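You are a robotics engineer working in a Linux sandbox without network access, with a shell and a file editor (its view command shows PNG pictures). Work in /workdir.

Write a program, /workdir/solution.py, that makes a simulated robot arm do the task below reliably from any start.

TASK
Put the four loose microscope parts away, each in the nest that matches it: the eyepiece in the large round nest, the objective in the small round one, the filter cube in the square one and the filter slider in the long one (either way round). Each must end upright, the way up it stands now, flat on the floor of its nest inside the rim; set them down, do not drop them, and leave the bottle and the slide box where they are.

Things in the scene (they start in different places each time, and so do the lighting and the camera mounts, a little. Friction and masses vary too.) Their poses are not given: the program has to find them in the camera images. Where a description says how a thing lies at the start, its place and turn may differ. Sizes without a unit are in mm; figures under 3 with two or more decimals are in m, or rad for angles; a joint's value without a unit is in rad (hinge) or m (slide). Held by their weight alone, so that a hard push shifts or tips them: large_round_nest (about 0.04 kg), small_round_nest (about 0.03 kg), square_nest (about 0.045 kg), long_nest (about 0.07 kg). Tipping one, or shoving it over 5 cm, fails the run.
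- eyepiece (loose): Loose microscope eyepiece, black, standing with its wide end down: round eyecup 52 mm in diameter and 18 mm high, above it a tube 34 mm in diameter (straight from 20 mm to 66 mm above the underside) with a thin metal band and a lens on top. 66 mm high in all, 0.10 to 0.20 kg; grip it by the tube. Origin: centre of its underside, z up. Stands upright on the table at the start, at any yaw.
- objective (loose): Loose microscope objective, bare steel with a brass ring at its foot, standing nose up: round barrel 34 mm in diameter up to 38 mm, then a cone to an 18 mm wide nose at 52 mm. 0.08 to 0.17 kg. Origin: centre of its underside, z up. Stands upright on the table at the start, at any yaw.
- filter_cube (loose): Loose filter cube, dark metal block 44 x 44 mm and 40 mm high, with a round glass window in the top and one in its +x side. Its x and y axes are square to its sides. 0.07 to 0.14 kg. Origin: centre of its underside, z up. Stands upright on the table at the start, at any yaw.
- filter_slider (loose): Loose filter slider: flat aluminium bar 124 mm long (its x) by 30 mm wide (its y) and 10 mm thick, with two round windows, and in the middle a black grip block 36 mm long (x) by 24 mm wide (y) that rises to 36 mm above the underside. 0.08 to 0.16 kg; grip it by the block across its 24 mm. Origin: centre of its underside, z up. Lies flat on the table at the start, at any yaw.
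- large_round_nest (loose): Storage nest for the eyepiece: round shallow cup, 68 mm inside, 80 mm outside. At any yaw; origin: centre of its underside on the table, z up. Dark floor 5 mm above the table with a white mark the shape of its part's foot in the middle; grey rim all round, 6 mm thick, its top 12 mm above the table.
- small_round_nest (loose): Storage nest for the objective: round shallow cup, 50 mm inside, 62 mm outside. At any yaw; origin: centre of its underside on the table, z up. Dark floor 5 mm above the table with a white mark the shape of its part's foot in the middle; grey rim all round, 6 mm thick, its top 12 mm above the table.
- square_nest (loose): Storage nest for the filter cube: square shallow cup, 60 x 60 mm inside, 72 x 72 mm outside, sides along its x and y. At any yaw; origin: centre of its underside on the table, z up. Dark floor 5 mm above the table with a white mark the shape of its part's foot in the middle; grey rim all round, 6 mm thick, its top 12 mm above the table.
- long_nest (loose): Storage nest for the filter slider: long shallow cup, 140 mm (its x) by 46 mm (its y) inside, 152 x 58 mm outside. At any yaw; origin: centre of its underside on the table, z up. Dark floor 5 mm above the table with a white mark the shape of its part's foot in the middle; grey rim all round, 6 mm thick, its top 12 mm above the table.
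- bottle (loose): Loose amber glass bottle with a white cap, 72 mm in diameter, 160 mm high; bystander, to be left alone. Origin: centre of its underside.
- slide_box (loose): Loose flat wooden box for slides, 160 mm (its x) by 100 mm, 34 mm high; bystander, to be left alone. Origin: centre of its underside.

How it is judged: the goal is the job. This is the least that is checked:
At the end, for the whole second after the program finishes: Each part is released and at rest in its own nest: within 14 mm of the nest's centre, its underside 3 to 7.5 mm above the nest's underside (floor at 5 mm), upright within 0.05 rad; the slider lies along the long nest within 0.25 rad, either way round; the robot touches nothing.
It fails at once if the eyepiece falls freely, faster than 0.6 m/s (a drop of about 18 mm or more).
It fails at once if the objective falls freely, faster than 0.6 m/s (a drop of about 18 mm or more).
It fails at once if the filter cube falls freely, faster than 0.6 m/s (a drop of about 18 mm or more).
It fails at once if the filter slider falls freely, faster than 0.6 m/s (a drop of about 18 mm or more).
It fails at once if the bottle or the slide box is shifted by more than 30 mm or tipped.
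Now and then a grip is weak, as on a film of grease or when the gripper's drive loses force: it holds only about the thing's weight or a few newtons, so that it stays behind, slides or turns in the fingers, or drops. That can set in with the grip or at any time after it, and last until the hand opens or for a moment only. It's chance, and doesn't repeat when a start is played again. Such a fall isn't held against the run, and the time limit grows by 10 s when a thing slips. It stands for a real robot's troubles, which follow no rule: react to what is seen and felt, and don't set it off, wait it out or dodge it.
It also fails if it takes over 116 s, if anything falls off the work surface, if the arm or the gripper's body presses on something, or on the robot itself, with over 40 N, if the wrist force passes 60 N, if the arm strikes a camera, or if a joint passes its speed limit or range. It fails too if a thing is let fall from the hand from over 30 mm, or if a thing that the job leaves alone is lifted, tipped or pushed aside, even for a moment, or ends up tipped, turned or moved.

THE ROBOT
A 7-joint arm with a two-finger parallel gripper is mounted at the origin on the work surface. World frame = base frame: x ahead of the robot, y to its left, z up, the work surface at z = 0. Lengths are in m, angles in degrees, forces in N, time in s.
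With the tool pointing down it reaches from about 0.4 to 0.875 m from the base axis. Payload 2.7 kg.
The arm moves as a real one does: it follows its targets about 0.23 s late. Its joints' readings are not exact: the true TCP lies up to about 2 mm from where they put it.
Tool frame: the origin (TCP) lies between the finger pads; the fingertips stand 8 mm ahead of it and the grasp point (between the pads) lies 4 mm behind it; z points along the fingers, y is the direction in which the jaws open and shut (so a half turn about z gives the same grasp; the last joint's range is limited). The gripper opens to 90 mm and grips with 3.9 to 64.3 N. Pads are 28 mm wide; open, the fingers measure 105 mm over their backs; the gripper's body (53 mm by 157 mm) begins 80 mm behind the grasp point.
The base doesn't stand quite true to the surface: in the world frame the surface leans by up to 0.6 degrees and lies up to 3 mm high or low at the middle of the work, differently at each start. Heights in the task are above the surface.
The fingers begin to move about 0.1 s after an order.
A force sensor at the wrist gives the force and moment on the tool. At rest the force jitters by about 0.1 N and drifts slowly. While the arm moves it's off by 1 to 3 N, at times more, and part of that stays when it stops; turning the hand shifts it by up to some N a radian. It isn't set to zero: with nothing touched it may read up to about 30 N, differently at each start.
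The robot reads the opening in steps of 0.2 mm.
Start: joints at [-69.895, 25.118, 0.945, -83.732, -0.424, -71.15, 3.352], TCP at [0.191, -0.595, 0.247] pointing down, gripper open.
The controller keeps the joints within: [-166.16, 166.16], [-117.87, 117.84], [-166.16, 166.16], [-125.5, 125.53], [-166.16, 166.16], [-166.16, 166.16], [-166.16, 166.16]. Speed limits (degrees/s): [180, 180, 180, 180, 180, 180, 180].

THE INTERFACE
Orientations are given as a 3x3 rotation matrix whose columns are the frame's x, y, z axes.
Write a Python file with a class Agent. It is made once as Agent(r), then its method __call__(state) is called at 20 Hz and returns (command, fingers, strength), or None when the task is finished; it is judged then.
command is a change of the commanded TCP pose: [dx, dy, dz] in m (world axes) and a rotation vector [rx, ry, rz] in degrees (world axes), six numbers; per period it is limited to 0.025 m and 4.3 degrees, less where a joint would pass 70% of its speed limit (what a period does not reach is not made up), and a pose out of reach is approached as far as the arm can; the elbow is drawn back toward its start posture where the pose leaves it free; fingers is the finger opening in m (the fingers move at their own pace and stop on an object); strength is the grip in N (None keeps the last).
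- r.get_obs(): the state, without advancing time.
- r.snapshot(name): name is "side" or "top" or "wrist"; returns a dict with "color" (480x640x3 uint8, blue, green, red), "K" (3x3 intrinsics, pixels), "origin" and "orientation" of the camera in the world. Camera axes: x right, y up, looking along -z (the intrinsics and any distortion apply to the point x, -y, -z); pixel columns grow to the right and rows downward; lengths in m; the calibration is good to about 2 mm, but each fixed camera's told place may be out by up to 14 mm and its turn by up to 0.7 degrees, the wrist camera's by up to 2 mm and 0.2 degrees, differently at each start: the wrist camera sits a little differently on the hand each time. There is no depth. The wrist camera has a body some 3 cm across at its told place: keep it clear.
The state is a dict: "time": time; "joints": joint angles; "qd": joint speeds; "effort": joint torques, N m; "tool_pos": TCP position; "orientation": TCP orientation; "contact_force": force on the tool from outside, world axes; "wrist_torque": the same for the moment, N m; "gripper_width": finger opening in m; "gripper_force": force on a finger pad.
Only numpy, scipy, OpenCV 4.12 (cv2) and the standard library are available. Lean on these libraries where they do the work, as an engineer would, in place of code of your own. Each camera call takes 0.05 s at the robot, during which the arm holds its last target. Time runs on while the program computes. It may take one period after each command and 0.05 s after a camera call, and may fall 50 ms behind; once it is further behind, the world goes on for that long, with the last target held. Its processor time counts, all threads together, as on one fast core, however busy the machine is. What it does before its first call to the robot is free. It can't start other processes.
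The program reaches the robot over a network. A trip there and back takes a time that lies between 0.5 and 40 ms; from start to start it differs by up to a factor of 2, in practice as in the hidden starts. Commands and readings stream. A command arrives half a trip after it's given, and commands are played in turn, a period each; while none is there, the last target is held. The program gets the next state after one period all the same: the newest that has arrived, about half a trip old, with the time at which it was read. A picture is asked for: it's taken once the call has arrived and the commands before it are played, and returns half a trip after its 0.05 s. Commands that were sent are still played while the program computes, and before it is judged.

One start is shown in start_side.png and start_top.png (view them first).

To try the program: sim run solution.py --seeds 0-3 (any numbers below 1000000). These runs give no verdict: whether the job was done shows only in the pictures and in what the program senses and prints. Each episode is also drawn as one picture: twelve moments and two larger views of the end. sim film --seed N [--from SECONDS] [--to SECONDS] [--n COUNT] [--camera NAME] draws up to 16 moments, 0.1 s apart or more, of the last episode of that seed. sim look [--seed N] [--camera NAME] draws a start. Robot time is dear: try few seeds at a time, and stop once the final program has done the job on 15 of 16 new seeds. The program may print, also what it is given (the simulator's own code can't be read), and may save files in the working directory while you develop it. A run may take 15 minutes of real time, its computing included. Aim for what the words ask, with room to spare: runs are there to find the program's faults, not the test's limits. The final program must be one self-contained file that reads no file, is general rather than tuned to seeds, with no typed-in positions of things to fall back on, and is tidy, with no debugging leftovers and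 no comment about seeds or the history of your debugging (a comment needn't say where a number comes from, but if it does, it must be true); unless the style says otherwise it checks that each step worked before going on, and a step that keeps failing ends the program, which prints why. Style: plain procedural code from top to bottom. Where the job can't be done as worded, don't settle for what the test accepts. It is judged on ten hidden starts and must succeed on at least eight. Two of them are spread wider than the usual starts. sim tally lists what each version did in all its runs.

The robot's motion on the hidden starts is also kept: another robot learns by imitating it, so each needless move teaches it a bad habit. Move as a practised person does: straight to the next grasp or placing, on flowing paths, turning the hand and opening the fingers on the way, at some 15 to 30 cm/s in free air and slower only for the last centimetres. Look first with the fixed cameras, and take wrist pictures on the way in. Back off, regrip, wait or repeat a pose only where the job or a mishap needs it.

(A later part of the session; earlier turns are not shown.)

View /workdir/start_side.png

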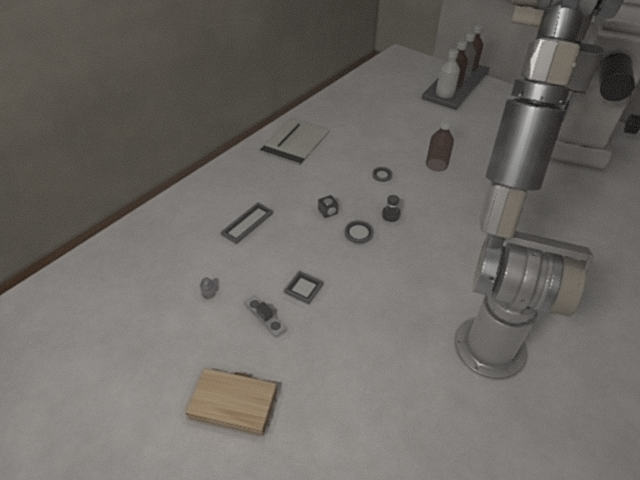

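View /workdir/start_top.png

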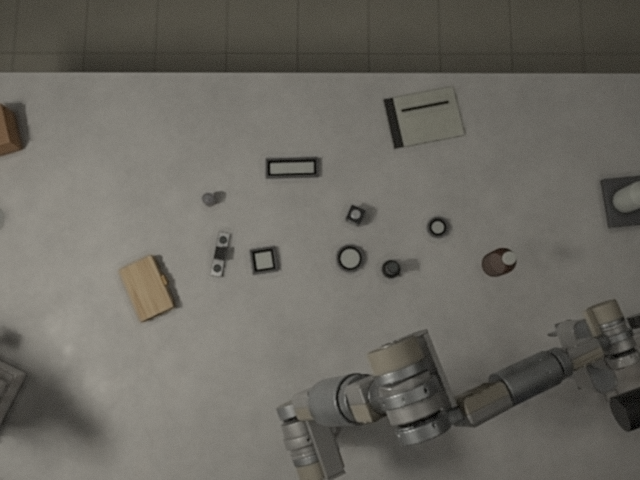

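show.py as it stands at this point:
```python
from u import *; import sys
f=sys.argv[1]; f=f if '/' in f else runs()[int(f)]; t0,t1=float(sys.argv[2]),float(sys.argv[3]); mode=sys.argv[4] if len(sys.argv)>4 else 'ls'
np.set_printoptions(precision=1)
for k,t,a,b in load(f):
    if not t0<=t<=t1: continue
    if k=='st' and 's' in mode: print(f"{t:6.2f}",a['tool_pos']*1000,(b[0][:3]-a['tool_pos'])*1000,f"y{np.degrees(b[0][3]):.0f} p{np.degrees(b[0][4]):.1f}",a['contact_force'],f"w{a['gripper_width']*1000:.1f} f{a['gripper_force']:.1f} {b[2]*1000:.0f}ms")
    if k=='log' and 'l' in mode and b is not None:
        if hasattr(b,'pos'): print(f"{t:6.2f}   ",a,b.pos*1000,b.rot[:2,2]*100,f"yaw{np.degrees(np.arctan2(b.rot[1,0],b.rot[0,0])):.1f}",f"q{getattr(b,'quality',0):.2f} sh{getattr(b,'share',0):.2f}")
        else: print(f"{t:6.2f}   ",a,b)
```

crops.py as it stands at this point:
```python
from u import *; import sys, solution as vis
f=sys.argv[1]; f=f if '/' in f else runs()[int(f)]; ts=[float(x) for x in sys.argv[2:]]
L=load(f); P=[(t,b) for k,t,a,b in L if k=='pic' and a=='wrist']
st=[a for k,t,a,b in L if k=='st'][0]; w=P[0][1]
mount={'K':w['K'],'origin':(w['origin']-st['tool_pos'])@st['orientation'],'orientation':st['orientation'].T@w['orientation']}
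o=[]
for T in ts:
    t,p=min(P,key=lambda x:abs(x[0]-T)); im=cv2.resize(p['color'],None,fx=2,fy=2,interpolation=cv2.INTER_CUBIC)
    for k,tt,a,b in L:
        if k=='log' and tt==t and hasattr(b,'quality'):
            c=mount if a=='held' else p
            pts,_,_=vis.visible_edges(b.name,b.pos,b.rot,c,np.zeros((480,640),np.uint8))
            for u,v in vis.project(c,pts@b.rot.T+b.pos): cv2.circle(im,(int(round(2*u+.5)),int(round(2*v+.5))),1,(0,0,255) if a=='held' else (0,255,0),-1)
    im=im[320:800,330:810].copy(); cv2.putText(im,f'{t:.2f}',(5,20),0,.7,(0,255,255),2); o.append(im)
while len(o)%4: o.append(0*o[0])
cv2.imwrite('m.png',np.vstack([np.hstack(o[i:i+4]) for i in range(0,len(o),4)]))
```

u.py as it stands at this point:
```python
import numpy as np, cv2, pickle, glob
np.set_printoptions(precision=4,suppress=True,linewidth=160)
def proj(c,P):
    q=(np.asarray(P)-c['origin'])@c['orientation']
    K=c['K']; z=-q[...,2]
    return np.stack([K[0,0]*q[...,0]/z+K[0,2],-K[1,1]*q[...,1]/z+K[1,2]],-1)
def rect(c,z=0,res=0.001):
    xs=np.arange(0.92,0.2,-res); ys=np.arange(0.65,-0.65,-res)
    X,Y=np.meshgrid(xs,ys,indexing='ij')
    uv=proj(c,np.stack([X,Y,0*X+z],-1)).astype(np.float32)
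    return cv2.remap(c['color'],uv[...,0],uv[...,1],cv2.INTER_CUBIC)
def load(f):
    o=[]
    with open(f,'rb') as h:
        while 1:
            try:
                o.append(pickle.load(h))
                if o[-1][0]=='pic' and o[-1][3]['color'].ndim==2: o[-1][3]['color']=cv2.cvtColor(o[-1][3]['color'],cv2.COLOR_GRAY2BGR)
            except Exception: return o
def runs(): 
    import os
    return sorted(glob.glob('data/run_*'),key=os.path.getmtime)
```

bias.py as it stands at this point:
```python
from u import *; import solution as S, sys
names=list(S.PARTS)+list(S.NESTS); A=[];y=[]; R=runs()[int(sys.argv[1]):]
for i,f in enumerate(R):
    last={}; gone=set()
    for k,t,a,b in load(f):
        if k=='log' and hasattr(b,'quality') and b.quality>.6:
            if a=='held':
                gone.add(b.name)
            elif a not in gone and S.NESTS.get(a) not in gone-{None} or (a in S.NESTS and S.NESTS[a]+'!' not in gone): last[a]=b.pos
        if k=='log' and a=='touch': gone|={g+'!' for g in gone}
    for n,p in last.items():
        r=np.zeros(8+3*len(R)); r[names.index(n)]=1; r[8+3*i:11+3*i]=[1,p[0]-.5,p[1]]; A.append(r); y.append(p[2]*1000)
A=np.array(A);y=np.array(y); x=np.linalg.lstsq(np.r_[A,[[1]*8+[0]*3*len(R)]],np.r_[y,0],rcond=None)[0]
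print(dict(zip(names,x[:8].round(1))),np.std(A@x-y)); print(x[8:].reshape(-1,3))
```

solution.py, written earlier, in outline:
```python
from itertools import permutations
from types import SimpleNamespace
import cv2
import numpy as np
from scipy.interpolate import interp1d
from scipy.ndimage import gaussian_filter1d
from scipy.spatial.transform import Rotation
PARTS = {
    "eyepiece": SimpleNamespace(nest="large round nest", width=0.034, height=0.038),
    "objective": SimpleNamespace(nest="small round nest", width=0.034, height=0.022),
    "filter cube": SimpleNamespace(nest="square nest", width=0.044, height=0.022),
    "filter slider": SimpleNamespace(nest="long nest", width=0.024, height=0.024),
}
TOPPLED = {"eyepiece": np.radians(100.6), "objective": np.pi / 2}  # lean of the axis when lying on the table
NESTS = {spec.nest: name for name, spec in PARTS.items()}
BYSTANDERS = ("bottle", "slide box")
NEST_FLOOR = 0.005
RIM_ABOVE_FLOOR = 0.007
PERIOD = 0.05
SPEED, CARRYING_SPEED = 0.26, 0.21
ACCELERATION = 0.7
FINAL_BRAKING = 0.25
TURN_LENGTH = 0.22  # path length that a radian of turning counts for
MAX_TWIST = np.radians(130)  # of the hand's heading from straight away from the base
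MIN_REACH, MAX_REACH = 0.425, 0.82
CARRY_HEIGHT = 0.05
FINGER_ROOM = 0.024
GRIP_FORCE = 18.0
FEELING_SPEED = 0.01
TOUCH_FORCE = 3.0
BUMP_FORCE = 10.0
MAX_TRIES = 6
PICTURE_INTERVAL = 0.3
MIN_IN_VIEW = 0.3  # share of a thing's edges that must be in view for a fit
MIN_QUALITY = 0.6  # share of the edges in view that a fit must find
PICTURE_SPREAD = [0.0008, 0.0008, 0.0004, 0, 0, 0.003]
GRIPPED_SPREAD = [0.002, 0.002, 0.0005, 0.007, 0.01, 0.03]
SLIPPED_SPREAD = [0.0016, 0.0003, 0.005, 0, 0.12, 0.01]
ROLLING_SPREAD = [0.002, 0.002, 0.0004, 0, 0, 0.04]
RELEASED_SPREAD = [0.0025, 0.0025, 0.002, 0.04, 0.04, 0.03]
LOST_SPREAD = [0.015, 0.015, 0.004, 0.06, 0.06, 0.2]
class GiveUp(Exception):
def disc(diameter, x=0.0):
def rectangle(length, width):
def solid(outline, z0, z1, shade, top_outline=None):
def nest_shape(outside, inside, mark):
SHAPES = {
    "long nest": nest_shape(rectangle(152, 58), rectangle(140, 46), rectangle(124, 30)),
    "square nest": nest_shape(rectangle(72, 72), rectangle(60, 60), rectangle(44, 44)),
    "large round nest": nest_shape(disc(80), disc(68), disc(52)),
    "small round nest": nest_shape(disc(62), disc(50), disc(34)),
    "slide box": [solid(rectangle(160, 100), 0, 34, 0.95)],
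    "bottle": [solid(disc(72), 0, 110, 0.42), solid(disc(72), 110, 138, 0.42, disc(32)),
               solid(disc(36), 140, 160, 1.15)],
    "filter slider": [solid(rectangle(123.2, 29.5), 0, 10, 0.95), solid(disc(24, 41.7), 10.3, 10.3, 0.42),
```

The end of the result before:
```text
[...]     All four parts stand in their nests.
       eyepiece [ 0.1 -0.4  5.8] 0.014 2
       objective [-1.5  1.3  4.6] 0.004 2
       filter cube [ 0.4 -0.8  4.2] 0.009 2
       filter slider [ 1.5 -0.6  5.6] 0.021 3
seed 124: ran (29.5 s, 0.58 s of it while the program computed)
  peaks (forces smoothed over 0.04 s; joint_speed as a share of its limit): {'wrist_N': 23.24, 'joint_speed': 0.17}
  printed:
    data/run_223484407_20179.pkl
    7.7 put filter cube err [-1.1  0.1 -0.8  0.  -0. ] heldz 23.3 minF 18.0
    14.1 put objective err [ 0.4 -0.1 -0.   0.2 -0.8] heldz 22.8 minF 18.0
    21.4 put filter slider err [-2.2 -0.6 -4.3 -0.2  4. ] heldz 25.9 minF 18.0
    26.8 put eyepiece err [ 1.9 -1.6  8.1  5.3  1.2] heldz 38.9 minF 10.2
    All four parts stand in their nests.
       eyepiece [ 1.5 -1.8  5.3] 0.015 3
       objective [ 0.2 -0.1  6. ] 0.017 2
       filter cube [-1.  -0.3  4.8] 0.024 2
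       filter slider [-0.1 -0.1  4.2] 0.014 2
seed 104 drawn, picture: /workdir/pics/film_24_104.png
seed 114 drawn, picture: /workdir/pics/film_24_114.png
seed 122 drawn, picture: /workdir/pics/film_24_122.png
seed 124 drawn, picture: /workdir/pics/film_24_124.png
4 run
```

```bash
cd /workdir; A=data/run_223484428_20177.pkl; python3 show.py $A 0 20 l | grep -E "long|slider|touch"; python3 show.py $A 15.5 18.5 l | grep held;  python3 show.py data/run_223484443_20176.pkl 0 35 l | grep -E "long|slider|touch"; python3 show.py data/run_223484407_20179.pkl 25.5 27 ls; python3 crops.py $A 16.2 16.5 18.8 19.1
```

View /workdir/m.png

```text
  7.67    filter slider [708.    2.5  -3.6] [-0.   0.1] yaw156.7 q0.94 sh0.98
  7.99    filter slider [708.1   2.3  -3.7] [-0.1  0. ] yaw156.7 q0.85 sh1.00
  9.32    touch [ 1.2  0.2  2.7  0.3 -2.9]
  9.87    filter slider [708.2   1.7  -3.8] [-0.1  0.1] yaw156.6 q0.88 sh0.79
 10.18    filter slider [708.    1.8  -4. ] [-0.1  0.1] yaw156.6 q0.92 sh1.00
 10.48    filter slider [707.5   2.3  -4. ] [-0.1 -0. ] yaw156.6 q0.86 sh1.00
 10.80    filter slider [707.2   2.7  -4.2] [-0.2 -0. ] yaw156.6 q0.81 sh1.00
 11.11    filter slider [706.6   3.2  -4.6] [-0.2  0. ] yaw156.6 q0.90 sh1.00
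 11.42    filter slider [706.4   4.1  -4.8] [-0.3  0. ] yaw156.7 q0.85 sh1.00
 11.73    filter slider [706.2   4.7  -4.8] [-0.2  0. ] yaw156.6 q0.92 sh1.00
 12.04    filter slider [706.    5.1  -4.8] [-0.2 -0. ] yaw156.5 q0.94 sh1.00
 16.33    long nest [415.1 331.6  -6.1] [0.1 0.1] yaw40.3 q0.96 sh0.51
 16.64    long nest [415.2 331.7  -5.7] [0.1 0.1] yaw40.3 q0.97 sh0.44
 18.25    touch [ 1.   0.7 -5.4  0.2 -1.9]
 18.80    filter slider [421.7 323.5  -1.5] [-0.6 -0.8] yaw-139.7 q0.95 sh0.87
 18.80    long nest [416.4 329.4  -6. ] [0.1 0.1] yaw40.4 q0.96 sh0.57
 19.11    filter slider [421.5 323.7  -1.6] [-0.4 -1.1] yaw-139.7 q0.91 sh1.00
 19.11    long nest [416.5 329.3  -6.1] [0.1 0.1] yaw40.4 q0.90 sh0.79
 15.71    held [ 0.6  0.2 23.7] [-0.8  0.3] yaw-179.9 q0.93 sh0.59
 16.02    held [ 0.6  0.2 23.7] [-0.8  0.3] yaw-179.9 q0.93 sh0.59
 16.33    held [ 0.6  0.2 23.7] [-0.8  0.3] yaw-179.9 q0.92 sh0.59
 16.64    held [ 0.6  0.2 23.7] [-0.8  0.3] yaw-179.9 q0.94 sh0.59
  0.77    long nest [ 353.3 -409.7    2.1] [-0.  0.] yaw8.1 q0.95 sh0.50
  1.07    long nest [ 353.7 -409.     2.4] [-0.  0.] yaw8.1 q0.94 sh0.69
  7.43    touch [-0.5 -0.1  3.5  0.9 -1.8]
  8.69    filter slider [479.9 325.3  -5.8] [-0. -0.] yaw22.3 q0.83 sh1.00
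  9.00    filter slider [479.9 324.8  -5.9] [-0.  -0.1] yaw22.5 q0.83 sh1.00
 14.29    touch [ 0.  -0.3 -0.6  0.1 -0.2]
 21.26    touch [-0.1 -0.7 -1.8 -1.  -0.1]
 22.96    filter slider [480.8 325.1  -6.1] [ 0.1 -0.1] yaw22.6 q0.78 sh0.85
 23.27    filter slider [480.5 325.   -6.2] [ 0.  -0.1] yaw22.6 q0.77 sh1.00
 23.57    filter slider [480.3 324.4  -6.2] [ 0.  -0.1] yaw22.7 q0.84 sh0.84
 23.88    filter slider [480.1 323.6  -6.4] [ 0.1 -0.2] yaw22.8 q0.91 sh1.00
 24.18    filter slider [479.8 323.   -6.4] [ 0.1 -0.3] yaw22.9 q0.89 sh1.00
 29.33    long nest [ 353.5 -409.8    3.1] [-0.1  0.1] yaw8.0 q0.88 sh0.38
 29.64    long nest [ 353.4 -409.7    3.1] [-0.1  0.2] yaw8.0 q0.98 sh0.31
 29.94    long nest [ 353.5 -409.6    2.6] [-0.1  0.2] yaw8.0 q0.97 sh0.45
 31.75    touch [ 0.  -0.2 -6.1  0.2 -0.1]
 32.25    filter slider [ 355.  -410.3    6. ] [-1.9  0.7] yaw7.9 q0.91 sh1.00
 32.25    long nest [ 353.5 -409.8    1.2] [-0.1  0.2] yaw8.2 q0.95 sh0.49
 32.60    filter slider [ 355.2 -410.4    5.8] [-1.9  0.9] yaw7.9 q0.95 sh1.00
 32.60    long nest [ 353.6 -409.8    0.4] [-0.3  0.1] yaw8.1 q0.98 sh0.66
 33.41    filter slider [ 355.3 -410.3    5.6] [-1.8  1. ] yaw7.9 q0.94 sh1.00
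 33.41    long nest [ 353.8 -409.8   -0.1] [-0.3  0.1] yaw8.1 q0.98 sh0.69
 25.53 [440.1 324.3  89.1] [-34.3  27.3  -0.2] y56 p0.0 [-7.4  9.5 -4.6] w33.0 f18.0 0ms
 25.58 [433.7 329.2  89.4] [-34.6  27.9  -0.5] y58 p0.0 [-6.5  8.7 -6. ] w33.0 f18.0 0ms
 25.63 [427.8 334.   89.6] [-35.1  28.6  -0.7] y59 p0.0 [-6.9  8.9 -6.5] w33.0 f18.0 0ms
 25.68 [421.5 339.   89.7] [-38.6  31.9  -0.9] y62 p0.0 [-7.3 10.1 -5.3] w33.0 f18.0 0ms
 25.73    held [ 0.3  0.2 38.9] [0.7 0.8] yaw26.1 q0.96 sh0.67
 25.73    large round nest [353.3 396.3  -0.1] [ 0.2 -0.1] yaw0.0 q0.91 sh1.00
 25.73 [415.1 344.2  89.7] [-41.   34.1  -0.9] y64 p0.0 [-8.   9.8 -5.2] w33.0 f18.0 13ms
 25.83 [401.6 355.4  89.7] [-32.9  27.5  -1. ] y65 p0.0 [-8.2  8.1 -4.6] w33.0 f18.0 0ms
 25.88 [395.2 360.7  89.7] [-31.5  26.4  -1.5] y66 p0.0 [-9.  10.3 -4.5] w33.0 f18.0 0ms
 25.93 [389.1 365.8  89.7] [-29.5  24.8  -2.9] y67 p0.0 [-7.2 10.3 -3.6] w33.0 f18.0 0ms
 25.98 [383.2 370.9  89.7] [-27.4  23.   -6.8] y68 p0.0 [-8.1 10.6 -2.5] w33.0 f18.0 0ms
 26.03    held [ 0.3  0.2 38.9] [0.7 0.8] yaw26.0 q0.91 sh0.67
 26.03    large round nest [353.8 396.5  -0.1] [ 0.2 -0.1] yaw-0.1 q0.82 sh0.66
 26.03 [377.4 375.8  89.5] [-23.5  19.8 -13.8] y69 p0.0 [-7.2 10.8 -4.8] w33.0 f18.0 13ms
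 26.13 [367.4 384.6  88.4] [-13.8  11.4 -18.1] y69 p0.0 [-7.3  8.9 -5.8] w33.0 f18.0 0ms
 26.18 [363.6 388.   87.7] [-10.1   8.2 -22.3] y69 p0.0 [-6.7  9.7 -4.1] w33.0 f18.0 0ms
 26.23 [361.  391.   86.8] [ -7.6   5.2 -25.7] y69 p0.0 [-7.1  9.6 -4.2] w33.0 f18.0 0ms
 26.28 [358.6 394.   84.5] [ -5.2   2.3 -28.6] y69 p0.0 [-7.1 10.5 -3.7] w33.0 f18.0 0ms
 26.33    held [ 0.3  0.2 38.9] [0.7 0.8] yaw26.0 q0.97 sh0.67
 26.33    large round nest [354.3 396.3  -0. ] [ 0.2 -0.1] yaw0.0 q0.83 sh0.63
 26.33 [356.  396.6  80.7] [ -2.4  -0.3 -24.9] y69 p0.0 [-7.5  9.7 -4.3] w33.0 f18.0 10ms
 26.44 [352.4 399.   69.9] [  2.6  -4.6 -17.1] y69 p0.0 [-6.9 10.1 -7.2] w33.0 f18.0 0ms
 26.49 [352.1 398.3  65.6] [  3.2  -3.5 -15.3] y69 p0.0 [-6.9  9.7 -5.4] w33.0 f14.9 0ms
 26.54 [352.4 397.4  62.3] [  2.7  -2.1 -13.6] y69 p0.0 [-6.7  9.7 -5. ] w33.0 f10.2 0ms
 26.59 [353.2 396.5  59.6] [  1.5  -0.7 -11.8] y69 p0.0 [-6.6  9.9 -5.6] w32.9 f18.0 0ms
 26.64 [354.1 395.8  57.1] [  0.    0.4 -10. ] y69 p0.0 [-7.3  8.7 -5.3] w32.9 f18.0 0ms
 26.69 [354.9 395.2  54.9] [-1.3  1.4 -8.3] y69 p0.0 [-6.9  8.4 -5.3] w32.9 f18.0 0ms
 26.74 [355.5 394.9  53. ] [-2.3  2.  -6.9] y69 p0.0 [-6.6  9.1 -5.4] w32.9 f18.0 0ms
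 26.79    touch [ 1.9 -1.6  8.1  5.3  1.2]
 26.79 [355.9 394.6  51.9] [-2.7  2.3  0.5] y69 p0.0 [-6.5  7.3 15.8] w33.0 f18.0 1ms
 26.84 [356.1 394.3  51.6] [-2.9  2.5  0.8] y69 p0.0 [-8.4  6.2 22.7] w33.0 f18.1 0ms
 26.89 [356.1 394.3  51.6] [-2.9  2.5  0.9] y69 p0.0 [-6.8  6.5 19.5] w33.0 f18.0 0ms
 26.94 [355.2 394.4  51. ] [-2.   2.4  1.5] y69 p0.0 [-7.9  9.  -3. ] w35.5 f0.0 0ms
 26.99 [354.1 394.7  50.7] [-0.9  2.1  3.2] y69 p0.0 [-6.9  8.9 -4.5] w40.3 f0.0 1ms
```

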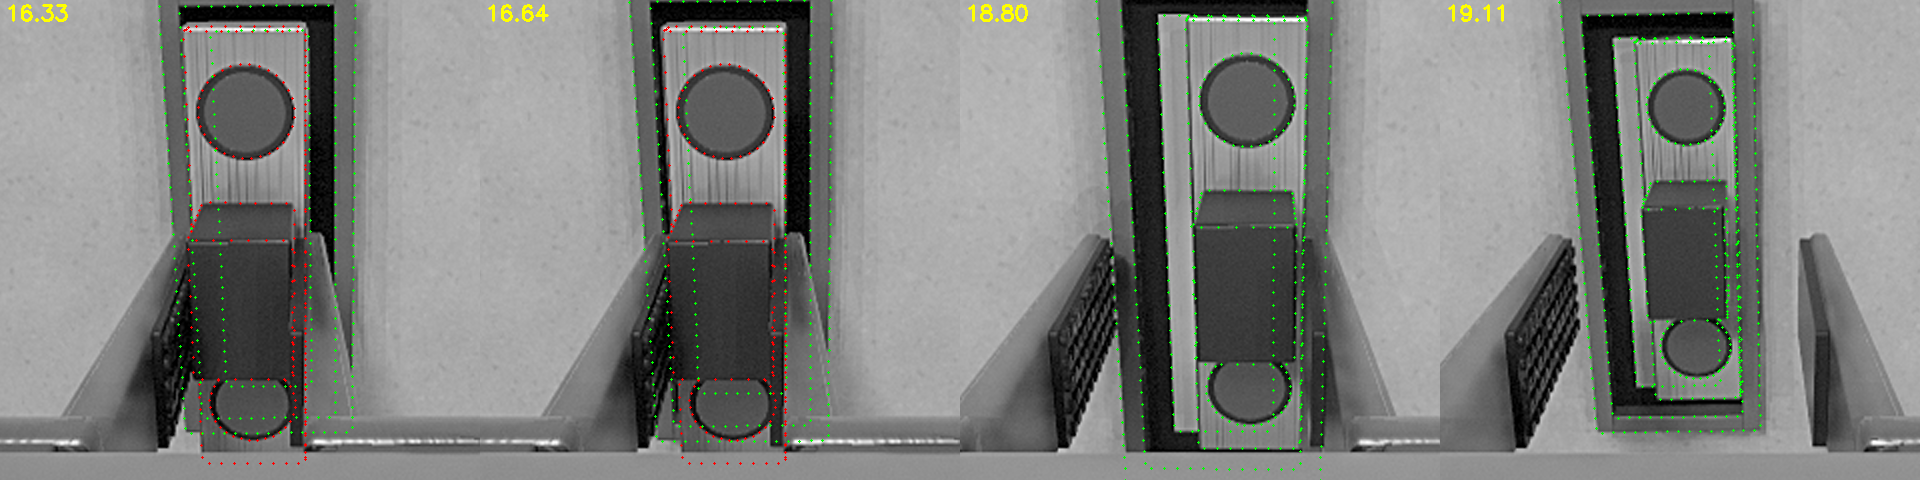

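```bash
cd /workdir; python3 show.py data/run_223484428_20177.pkl 16.5 19.2 s
```

```text
 16.54 [418.5 334.2  61.5] [ -3.8  -2.5 -21.9] y40 p0.0 [-0.4  2.6  2. ] w23.9 f18.0 0ms
 16.59 [418.3 334.   59.8] [ -3.7  -2.4 -24.9] y40 p0.0 [0.3 2.5 2. ] w23.9 f18.0 0ms
 16.64 [417.7 333.6  56.8] [ -3.2  -2.1 -21.9] y40 p0.0 [0.1 1.8 1.1] w23.9 f18.0 13ms
 16.75 [416.1 332.3  47.6] [ -2.6  -1.4 -15.7] y41 p0.0 [0.3 2.5 0.8] w23.9 f18.0 0ms
 16.80 [415.4 331.7  43.6] [ -1.5  -0.5 -14.3] y41 p0.0 [ 0.3  2.6 -0. ] w23.9 f18.0 0ms
 16.85 [414.9 331.3  40.6] [ -0.7   0.2 -12.9] y41 p0.0 [0.1 1.7 1.2] w23.9 f18.0 0ms
 16.90 [414.6 331.2  38.3] [ -0.3   0.4 -11.4] y41 p0.0 [0.7 2.3 1.3] w23.9 f18.0 0ms
 16.95 [414.5 331.1  36. ] [ 0.   0.6 -9.8] y41 p0.0 [-0.   2.4  0.8] w23.9 f18.0 0ms
 17.00 [414.3 331.1  33.9] [ 0.2  0.6 -8.2] y40 p0.0 [-0.   2.6  1.5] w23.9 f18.0 0ms
 17.05 [414.3 331.   32. ] [ 0.3  0.7 -6.8] y40 p0.0 [-0.1  2.7  1.5] w23.9 f18.0 0ms
 17.10 [414.3 331.1  30.5] [ 0.3  0.6 -5.7] y40 p0.0 [-0.5  2.9  1.1] w23.9 f18.0 1ms
 17.15 [414.3 331.1  29.2] [ 0.3  0.7 -4.9] y40 p0.0 [-0.4  2.4  1.1] w23.9 f18.0 0ms
 17.20 [414.2 331.   28.1] [ 0.4  0.8 -4.4] y40 p0.0 [-0.3  1.9  1.2] w23.9 f18.0 1ms
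 17.25 [414.2 330.9  27.3] [ 0.5  1.  -4. ] y40 p0.0 [0.  1.9 0.8] w23.9 f18.0 0ms
 17.30 [414.1 330.9  26.5] [ 0.7  1.1 -3.8] y40 p0.0 [-0.1  2.1  0.9] w23.9 f18.0 0ms
 17.35 [414.  330.8  25.8] [ 0.8  1.2 -3.6] y40 p0.0 [0.  2.5 1.3] w23.9 f18.0 0ms
 17.40 [413.9 330.7  25.2] [ 1.   1.4 -3.4] y40 p0.0 [-0.   2.3  1.7] w23.9 f18.0 0ms
 17.45 [413.7 330.6  24.6] [ 1.3  1.6 -3.3] y40 p0.0 [-0.1  2.4  1.3] w23.9 f18.0 0ms
 17.50 [413.6 330.4  23.9] [ 1.5  1.9 -3.2] y40 p0.0 [-0.1  2.4  1.1] w23.9 f18.0 0ms
 17.55 [413.5 330.3  23.3] [ 1.8  2.1 -3. ] y40 p0.0 [0.1 2.3 1.3] w23.9 f18.0 0ms
 17.60 [413.3 330.2  22.6] [ 2.1  2.4 -2.9] y40 p0.0 [-0.   2.4  1.3] w23.9 f18.0 0ms
 17.65 [413.1 330.1  22. ] [ 2.4  2.6 -2.7] y40 p0.0 [-0.3  2.1  0.9] w23.9 f18.0 0ms
 17.70 [413.  329.9  21.3] [ 2.8  3.  -2.6] y40 p0.0 [-0.1  1.9  0.8] w23.9 f18.0 0ms
 17.75 [413.1 329.9  20.8] [ 2.7  2.9 -2.6] y40 p0.0 [-0.4  1.9  1.4] w23.9 f18.0 0ms
 17.80 [413.6 330.4  20.6] [ 1.9  2.2 -2.8] y40 p0.0 [-1.2  2.   3.6] w23.9 f18.0 0ms
 17.85 [414.2 330.9  20.4] [ 0.9  1.4 -3.2] y40 p0.0 [-0.9  1.5  3.8] w23.9 f18.0 0ms
 17.90 [414.8 331.4  20.2] [-0.1  0.6 -3.5] y40 p0.0 [-0.6  2.   3.7] w23.9 f18.0 0ms
 17.95 [415.2 331.7  19.9] [-0.7  0.2 -3.6] y40 p0.0 [-0.9  1.8  3.8] w23.9 f18.0 0ms
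 18.00 [415.3 331.9  19.5] [-1.  -0.1 -3.7] y40 p0.0 [-0.5  1.8  3.5] w23.9 f18.0 0ms
 18.05 [415.4 332.   19.1] [-1.1 -0.3 -3.8] y40 p0.0 [-0.5  1.7  3.8] w23.9 f18.0 0ms
 18.10 [415.5 332.   18.7] [-1.3 -0.4 -3.9] y40 p0.0 [-0.2  1.8  3.8] w23.9 f18.0 0ms
 18.15 [415.5 332.   18.3] [-1.4 -0.4 -4. ] y40 p0.0 [-0.4  2.   3.9] w23.9 f18.0 0ms
 18.20 [415.6 332.1  17.9] [-1.5 -0.5 -4.1] y40 p0.0 [0.  2.1 3.8] w23.9 f18.0 0ms
 18.25 [415.6 332.1  17.5] [-1.5 -0.6  0.5] y40 p0.0 [-0.8  1.8  7.9] w23.9 f19.6 0ms
 18.30 [415.7 332.2  17.4] [-1.6 -0.6  0.6] y40 p0.0 [-1.2  1.6 13.6] w23.9 f21.8 0ms
 18.35 [415.7 332.2  17.4] [-1.6 -0.6  0.6] y40 p0.0 [-1.   1.8 12.9] w23.9 f22.1 0ms
 18.40 [415.3 332.5  17.4] [-1.2 -0.9  0.7] y40 p0.0 [-1.3  4.1  9.2] w25.9 f3.2 0ms
 18.45 [414.9 332.9  17.4] [-0.8 -1.3  2.1] y40 p0.0 [-1.6  3.9 10.6] w30.4 f3.7 7ms
 18.50 [414.6 333.1  17.4] [-0.4 -1.6  5.1] y40 p0.0 [-2.2  4.  11. ] w36.0 f3.8 0ms
 18.55 [414.4 333.1  17.4] [-0.1 -1.6 10. ] y40 p0.0 [-1.7  4.2 10.8] w41.8 f3.8 0ms
 18.60 [414.3 333.1  17.5] [ 0.2 -1.8 16.5] y40 p0.0 [-1.9  3.7  8.8] w45.8 f2.9 0ms
 18.65 [414.4 333.   17.6] [ 0.7 -2.  24.8] y40 p0.0 [-0.5  3.3  4.9] w47.1 f1.1 0ms
 18.70 [413.8 331.9  18. ] [ 3.  -1.7 33.3] y40 p0.0 [-0.3  1.2  0.6] w47.8 f0.0 0ms
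 18.75 [412.9 330.4  20. ] [ 8.4 -2.3 41.4] y40 p0.0 [-0.1  1.4  1.1] w48.0 f0.0 0ms
 18.80 [412.8 329.6  24.3] [16.1 -5.1 45.2] y39 p0.0 [0.5 2.4 2.3] w48.0 f0.0 19ms
 18.91 [415.2 329.8  39.8] [21.  -8.8 34.3] y38 p0.0 [0.2 3.6 3.7] w48.0 f0.0 0ms
 18.96 [417.1 330.5  47.3] [ 28.3 -13.8  31.1] y38 p0.0 [-0.1  2.5  4.5] w48.0 f0.0 0ms
 19.01 [419.2 330.4  54.1] [ 36.7 -18.8  28.2] y37 p0.0 [-1.4  3.1  3.4] w50.0 f0.0 0ms
 19.06 [422.8 329.1  60.3] [ 49.2 -25.2  27.1] y35 p0.0 [0.3 2.3 3.1] w54.4 f0.0 0ms
 19.11 [428.1 326.7  66. ] [ 60.2 -30.7  25.2] y34 p0.0 [-0.3  2.1  3.3] w56.8 f0.0 15ms
```

```bash
cd /workdir; cat > touch.py <<'E'
from u import *; import sys
np.set_printoptions(precision=1,linewidth=220)
for f in runs()[int(sys.argv[1]):]:
    L=load(f); F=[]; n=''
    for k,t,a,b in L:
        if k=='st': F.append(a['contact_force'][2])
        if k=='log' and a=='held' and b: n=b.name
        if k=='log' and a=='touch': x=np.array(F[-20:]); print(n[-6:],f'{b[2]:5.1f}',' '.join(f'{v:4.1f}' for v in x-np.median(x[:10])))
E
python3 touch.py 4
```

```text
slider  -2.3  0.3 -0.3  0.1 -0.0 -0.2  0.0 -0.0  0.3  0.0 -0.3 -0.4 -0.1  0.1  0.3  0.0  0.0  0.2  0.2 -0.2  2.5
slider  -2.1 -0.1 -0.1  0.3 -0.4 -0.5 -0.1  0.1  0.2  0.4  0.3  0.4  0.5  0.3  0.3  0.7  0.8  0.7  0.5  0.5  0.7
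epiece -22.9 -1.1  0.5  0.1 -0.1 -1.1 -0.5  0.2 -0.7  0.7  0.7  0.4  0.6  0.3  0.4  0.7 -0.1  0.6  0.0 -0.5  0.3
epiece  -1.7 -0.5  0.6  0.5 -0.4 -0.1 -0.0 -0.5  0.2  0.4  0.0  0.6  0.4  0.3  0.8  0.2  0.2  0.4 -0.0  0.0  0.0
r cube  -0.9  0.2  0.1 -0.4 -0.3  0.2 -0.1  0.0 -0.1 -0.0  0.2 -0.1 -0.1  0.3 -0.2  0.3  0.4  0.5  0.4  0.1  0.2
ective   3.0 -0.2 -0.5 -0.1 -0.6  0.0  0.3  0.4 -0.0  0.1  0.2  0.6  0.5  1.0  0.8  1.0  0.5  0.7  0.2 -0.1  3.1
epiece  17.5 -2.0 -0.9 -0.2  0.8  0.8 -0.0 -2.7  1.0  0.0  0.3  1.3 -0.7  0.3  0.5  1.5  0.7  0.3  1.7  5.3  0.7
slider  -0.5 -0.4 -0.2  0.2 -0.3  0.3  0.2  0.3  0.7 -0.2 -0.4 -0.2 -0.4 -0.4  0.0  0.0 -0.0  0.3  0.1 -0.1  0.4
r cube  -2.2 -0.1 -1.1 -0.4 -0.0 -0.3  0.3  1.0  0.3  0.0  0.1  0.1 -0.3 -0.1 -0.4  0.1 -0.1 -0.3 -0.3 -0.3 -0.1
r cube  -0.9 -0.3 -0.2  0.4 -0.0  0.2  0.1  0.0  0.4 -0.5 -1.0 -0.5 -0.3 -0.1  0.1 -0.5 -0.1 -0.5  0.1 -0.5  1.0
ective   4.7  0.2 -0.4 -0.0  0.5 -0.6 -0.3  1.4  0.6  0.0 -0.0 -0.4 -1.5 -2.0 -1.3 -0.8 -0.9 -0.9 -0.8 -1.0 -1.0
epiece   0.9  0.1  1.1 -1.5 -1.7 -0.1  0.0  0.1 -0.0 -0.0  0.4  0.6  0.2  0.1  0.0  0.1  0.3 -0.4 -0.6 -0.3 -0.2
slider  -0.9 -0.2 -0.1  0.1 -0.0 -0.5  0.0  0.2  0.5  0.2 -0.4 -0.4 -0.0 -0.0 -0.3 -0.5 -0.6 -0.3 -0.6 -0.7 -0.4
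slider  -1.3  0.1 -0.0  0.4  0.3 -0.2  0.1 -0.1  0.0 -0.2 -0.3 -0.4 -0.4  0.1 -0.4 -0.1 -0.3 -0.3 -0.4 -0.1 -0.1
epiece -16.7 -0.0 -0.2 -0.3  0.6 -0.7 -0.9  0.0  0.4  0.1  0.8  0.6  0.5  0.0  0.1  0.1  0.0  0.0 -0.7 -0.6 -0.6
epiece   2.2  0.9  0.8  0.5  0.5 -0.7 -1.1 -0.3 -0.1  0.1 -0.3 -0.5  0.2  0.8  0.1 -0.1  0.3  0.6  0.3  0.6  0.3
ective   2.9  0.8  1.1  0.0 -0.5 -0.1 -0.7  0.1  0.5 -0.2 -0.0 -0.3 -0.4  0.4  0.2 -0.1 -0.4 -0.1  0.0  0.4  2.9
r cube  -1.2  0.0  0.1 -0.4  0.4  0.7 -0.5 -0.2 -1.0 -0.0  0.5  0.2  0.2  0.2  0.2  0.2  0.2 -0.2 -0.0  0.4  0.2
r cube  -0.8 -0.0  0.0  0.1  0.5  0.5  0.4 -0.4 -0.3 -1.0 -0.5 -0.1  0.0 -0.7 -0.3  0.2 -0.4 -0.2  0.0  0.3  0.1
ective  -0.0 -0.6  0.4 -0.7 -0.2  1.0  0.3  0.0  0.0 -0.0 -0.1 -0.3  0.2  0.2  0.2  0.0  0.1  0.2  0.2  0.1 -0.3
slider  -4.3 -0.1 -0.1 -0.0  0.1  0.3  0.5 -0.2  0.1  0.0 -0.4  0.7 -0.2  0.1 -0.2 -0.1  0.4  0.3  2.0  2.8  2.9
epiece   8.1 -1.8 -0.7 -0.5  0.1  0.2  1.1  2.2 -0.1 -1.1  0.6  0.4  1.0  0.3 -2.5 -0.7 -0.3 -0.9 -0.6 -0.7 -0.7
ective   2.8  0.6  0.7  0.4  0.9  0.6 -0.7 -0.4 -0.8 -0.7 -0.5 -0.4  0.3 -0.4  0.0 -0.2 -0.0 -0.2 -0.6 -0.2  0.0
slider  -2.8  0.1  0.1 -0.2 -0.2 -0.0 -0.7 -0.3  0.0  0.1  0.4  0.5  0.1  0.2  0.0 -0.1 -0.2 -0.2  0.0 -0.2 -0.0
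r cube  -0.8  2.2  2.2  0.0 -1.2 -0.0 -0.3 -0.1  0.1 -0.4  0.1  0.3  0.7  0.3  0.4  0.4  0.8  0.5  0.6  0.2  0.1
epiece   0.3 -0.5  0.8 -0.1  0.2  0.7 -0.1  0.5 -0.0  0.0 -0.2  0.2  0.5  0.5  0.5  0.5  0.7  0.4  0.4  0.4  0.5
epiece   2.7 -0.6 -1.2  0.4  0.2 -0.9 -0.9  0.0  0.2 -0.0  0.1 -0.5 -0.7 -0.2  0.4  0.1 -0.4 -0.1 -0.1 -0.1 -0.2
slider  -5.4 -0.4 -0.3  0.1  0.5  0.1 -0.1  0.2  0.1 -0.2 -0.3  0.3  2.5  2.7  2.5  2.7  2.4  2.6  2.6  2.7  2.6
ective   0.3  0.4  0.2 -0.6 -0.5 -0.9  0.1 -0.1  0.5  0.4 -0.2  0.1  0.2 -0.0  0.1  0.2  0.1  0.2  0.1 -0.2  2.9
r cube  -0.7  1.6 -0.1 -0.1  1.1  0.1 -0.7 -0.4  0.1 -0.1  0.4 -0.3 -0.1 -0.5 -0.8 -0.5 -0.1  0.0 -0.1  0.2 -0.4
ective   3.5 -0.4 -2.1 -0.4  0.2  0.7  1.1  0.7 -0.1  0.1 -0.9  0.1 -0.7 -0.4 -0.7 -0.7  0.1  0.2  0.2 -0.4  0.6
epiece  -0.6 -0.5 -0.2 -0.1  0.5  0.4  0.1 -0.5 -0.5  0.7  0.5  0.3  0.5  0.6  0.7  0.6  0.4  0.4  0.3  0.2  0.5
r cube  -1.8  0.2  0.3 -0.1 -0.5 -0.5  0.2 -0.0  0.3  0.0 -0.4  0.1 -0.1  0.1  0.3  0.1  0.1  0.5  0.6  0.3  0.1
slider  -6.1  0.5 -0.1 -0.3 -0.3  0.1  0.1 -0.3 -0.5  0.2  0.1 -0.3 -0.0  0.1 -0.0 -0.5 -0.1 -0.0 -0.2 -0.0  1.8
```

```bash
cd /workdir; python3 bias.py -4; cat > bias2.py <<'E'
# replay wrist pictures with a fresh loose prior; per-thing z against a plane through the run's things, by view
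from u import *; import solution as S, sys; from types import SimpleNamespace as N
rows=[]
for f in runs()[-7:]:
    L=load(f); P={t:b for k,t,a,b in L if k=='pic' and a=='wrist'}; ST={t:a for k,t,a,b in L if k=='st'}
    st=ST[0]; w=P[0]; mount={'K':w['K'],'origin':(w['origin']-st['tool_pos'])@st['orientation'],'orientation':st['orientation'].T@w['orientation']}
    held=set(); out={}
    for k,t,a,b in L:
        if k!='log' or not hasattr(b,'quality'): continue
        if a=='held': held.add(b.name); continue
        if a in held or S.NESTS.get(a) in held or b.quality<.75 or b.share<.85 or t not in ST: continue
        H=np.zeros((480,640),np.uint8); S.cover(H,mount,S.hand_pieces(ST[t]['gripper_width']),np.zeros(3),np.eye(3))
        r=S.fit(N(name=a,pos=b.pos,rot=S.turn_z(S.yaw_of(b.rot)),cov=np.diag([.0014,.0014,.02,.005,.005,.02])**2),P[t],S.edge_field(P[t]),H)
        uv=S.project(P[t],b.pos); out.setdefault(a,[]).append(f"{r.pos[2]*1000:.1f}({b.pos[2]*1000:.1f};r{np.hypot(uv[0]-320,uv[1]-240):.0f})")
    print(f)
    for a in out: print('  ',a,' '.join(out[a][-7:]))
E
python3 bias2.py
```

```text
{'eyepiece': np.float64(0.7), 'objective': np.float64(0.8), 'filter cube': np.float64(-0.9), 'filter slider': np.float64(-1.3), 'large round nest': np.float64(0.0), 'small round nest': np.float64(-0.5), 'square nest': np.float64(0.1), 'long nest': np.float64(1.0)} 0.4415873001203531
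[[ -3.5271 -12.4736   3.5996]
 [ -1.3777  -2.7914   3.9698]
 [ -3.5832   2.4244  -8.0486]
 [ -2.3607  -1.1929  -8.322 ]]
data/run_223289823_3003.pkl
   filter cube -0.0(0.1;r257) 0.5(0.9;r214) 2.3(2.6;r35) 2.1(2.5;r47)
   long nest 2.1(1.8;r293) 2.3(2.1;r255)
   objective 3.2(3.0;r260) 4.0(3.8;r203) 4.3(4.8;r76) 3.3(4.5;r30) 2.8(4.1;r42)
   square nest 4.4(4.5;r253)
   eyepiece 2.1(1.4;r151) 2.2(1.4;r103) 3.2(1.5;r76) 3.4(1.7;r46) 2.4(1.8;r32) 1.8(1.8;r33) 1.9(1.9;r41)
   large round nest -0.4(-0.0;r227)
   filter slider -0.0(0.3;r250) -1.3(-0.2;r152) -1.5(-0.6;r67) -1.6(-0.8;r8) -1.2(-0.9;r42)
data/run_223289750_3005.pkl
   filter cube -5.5(-4.1;r246) -4.5(-3.5;r192) -4.0(-3.3;r135) -3.1(-3.1;r77) -3.1(-3.0;r26) -2.7(-2.8;r49)
   objective 3.2(2.8;r293) 1.2(2.9;r148) 3.1(3.1;r61) 2.5(3.1;r40) 4.5(3.3;r51)
   eyepiece 3.6(3.3;r212) 4.1(3.8;r134) 3.9(3.7;r33) 3.8(3.7;r38)
   small round nest 1.4(1.2;r291)
   filter slider 2.2(3.7;r68) 1.3(3.2;r35) 1.2(2.6;r48)
data/run_223289808_3002.pkl
   filter slider -7.4(-6.0;r72) -7.2(-6.6;r37) -6.8(-6.6;r48)
   large round nest -6.1(-6.3;r276) -5.3(-6.0;r184)
   objective -4.5(-5.8;r175) -3.9(-3.9;r67) -4.0(-3.9;r37) -3.8(-3.9;r38) -2.7(-3.5;r52)
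   small round nest -1.8(-2.1;r275)
   eyepiece -2.3(-2.5;r60) -2.3(-2.4;r32) -2.7(-2.5;r36)
   square nest 0.5(0.5;r266)
   filter cube -1.7(-1.3;r103) -0.8(-0.9;r39) -0.2(-0.6;r42)
data/run_223484407_20179.pkl
   filter cube -4.3(-3.9;r57) -3.5(-3.6;r32) -3.9(-3.6;r44)
   long nest -3.5(-3.2;r44)
   objective -2.8(-2.8;r49) -4.2(-3.3;r37) -5.2(-3.7;r52)
   filter slider -7.2(-6.6;r72) -6.5(-6.5;r20) -6.6(-6.6;r44)
   eyepiece -2.7(-1.9;r70) -2.4(-1.9;r30) -2.9(-2.1;r35)
data/run_223484401_20173.pkl
   long nest -0.9(-1.0;r261)
   filter cube -4.1(-2.8;r219) -4.2(-3.2;r174) -4.0(-3.3;r129) -3.5(-3.3;r80) -3.5(-3.3;r40) -3.7(-3.3;r26) -3.7(-3.4;r46)
   objective -0.6(-1.1;r304) -0.2(-0.9;r243) -0.8(-0.7;r158) -2.5(-0.7;r75) -1.7(-0.9;r23) -2.3(-1.1;r45)
   eyepiece -1.2(-1.0;r217) -0.6(-1.0;r28) -0.9(-0.9;r18)
   large round nest -1.2(-1.5;r180)
   square nest -0.6(-0.5;r192)
   filter slider -0.4(-0.1;r222) -1.1(-0.4;r48) -1.9(-0.7;r30) -1.2(-0.8;r48)
data/run_223484428_20177.pkl
   eyepiece -0.2(0.9;r161) 0.3(0.8;r120) 0.9(0.8;r77) 0.7(0.7;r45) -1.0(0.4;r28) -1.3(0.1;r36) -1.0(-0.3;r42)
   small round nest -2.1(-1.2;r292)
   filter cube -2.3(-2.0;r189) -3.5(-2.4;r116) -3.2(-1.9;r209) -2.9(-2.1;r152) -2.8(-2.3;r44) -3.7(-2.6;r42)
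   square nest -3.9(-3.8;r200)
   filter slider -4.4(-4.0;r190) -4.1(-4.0;r145) -5.7(-4.2;r102) -6.7(-4.6;r57) -5.7(-4.8;r15) -5.0(-4.8;r27) -4.9(-4.8;r50)
   objective -2.0(-2.3;r270) -2.3(-2.3;r276) -3.6(-3.2;r221) -3.9(-3.2;r109) -3.1(-3.2;r18) -4.4(-3.2;r27) -6.1(-3.6;r51)
data/run_223484443_20176.pkl
   objective 1.7(1.8;r260) 1.2(1.4;r220) 1.2(1.3;r177) 1.3(1.2;r125) -0.2(0.9;r65) 0.4(0.9;r29) 0.2(0.6;r46)
   large round nest -1.8(-1.4;r260) -3.0(-1.9;r173)
   filter slider -5.9(-5.8;r219) -6.8(-5.9;r168) -6.4(-6.2;r199) -7.3(-6.4;r44) -6.6(-6.4;r50)
   eyepiece -3.9(-3.5;r35) -3.8(-3.5;r30)
   filter cube -7.0(-6.3;r209) -4.7(-5.4;r109) -4.6(-4.7;r36) -4.9(-4.7;r41)
```

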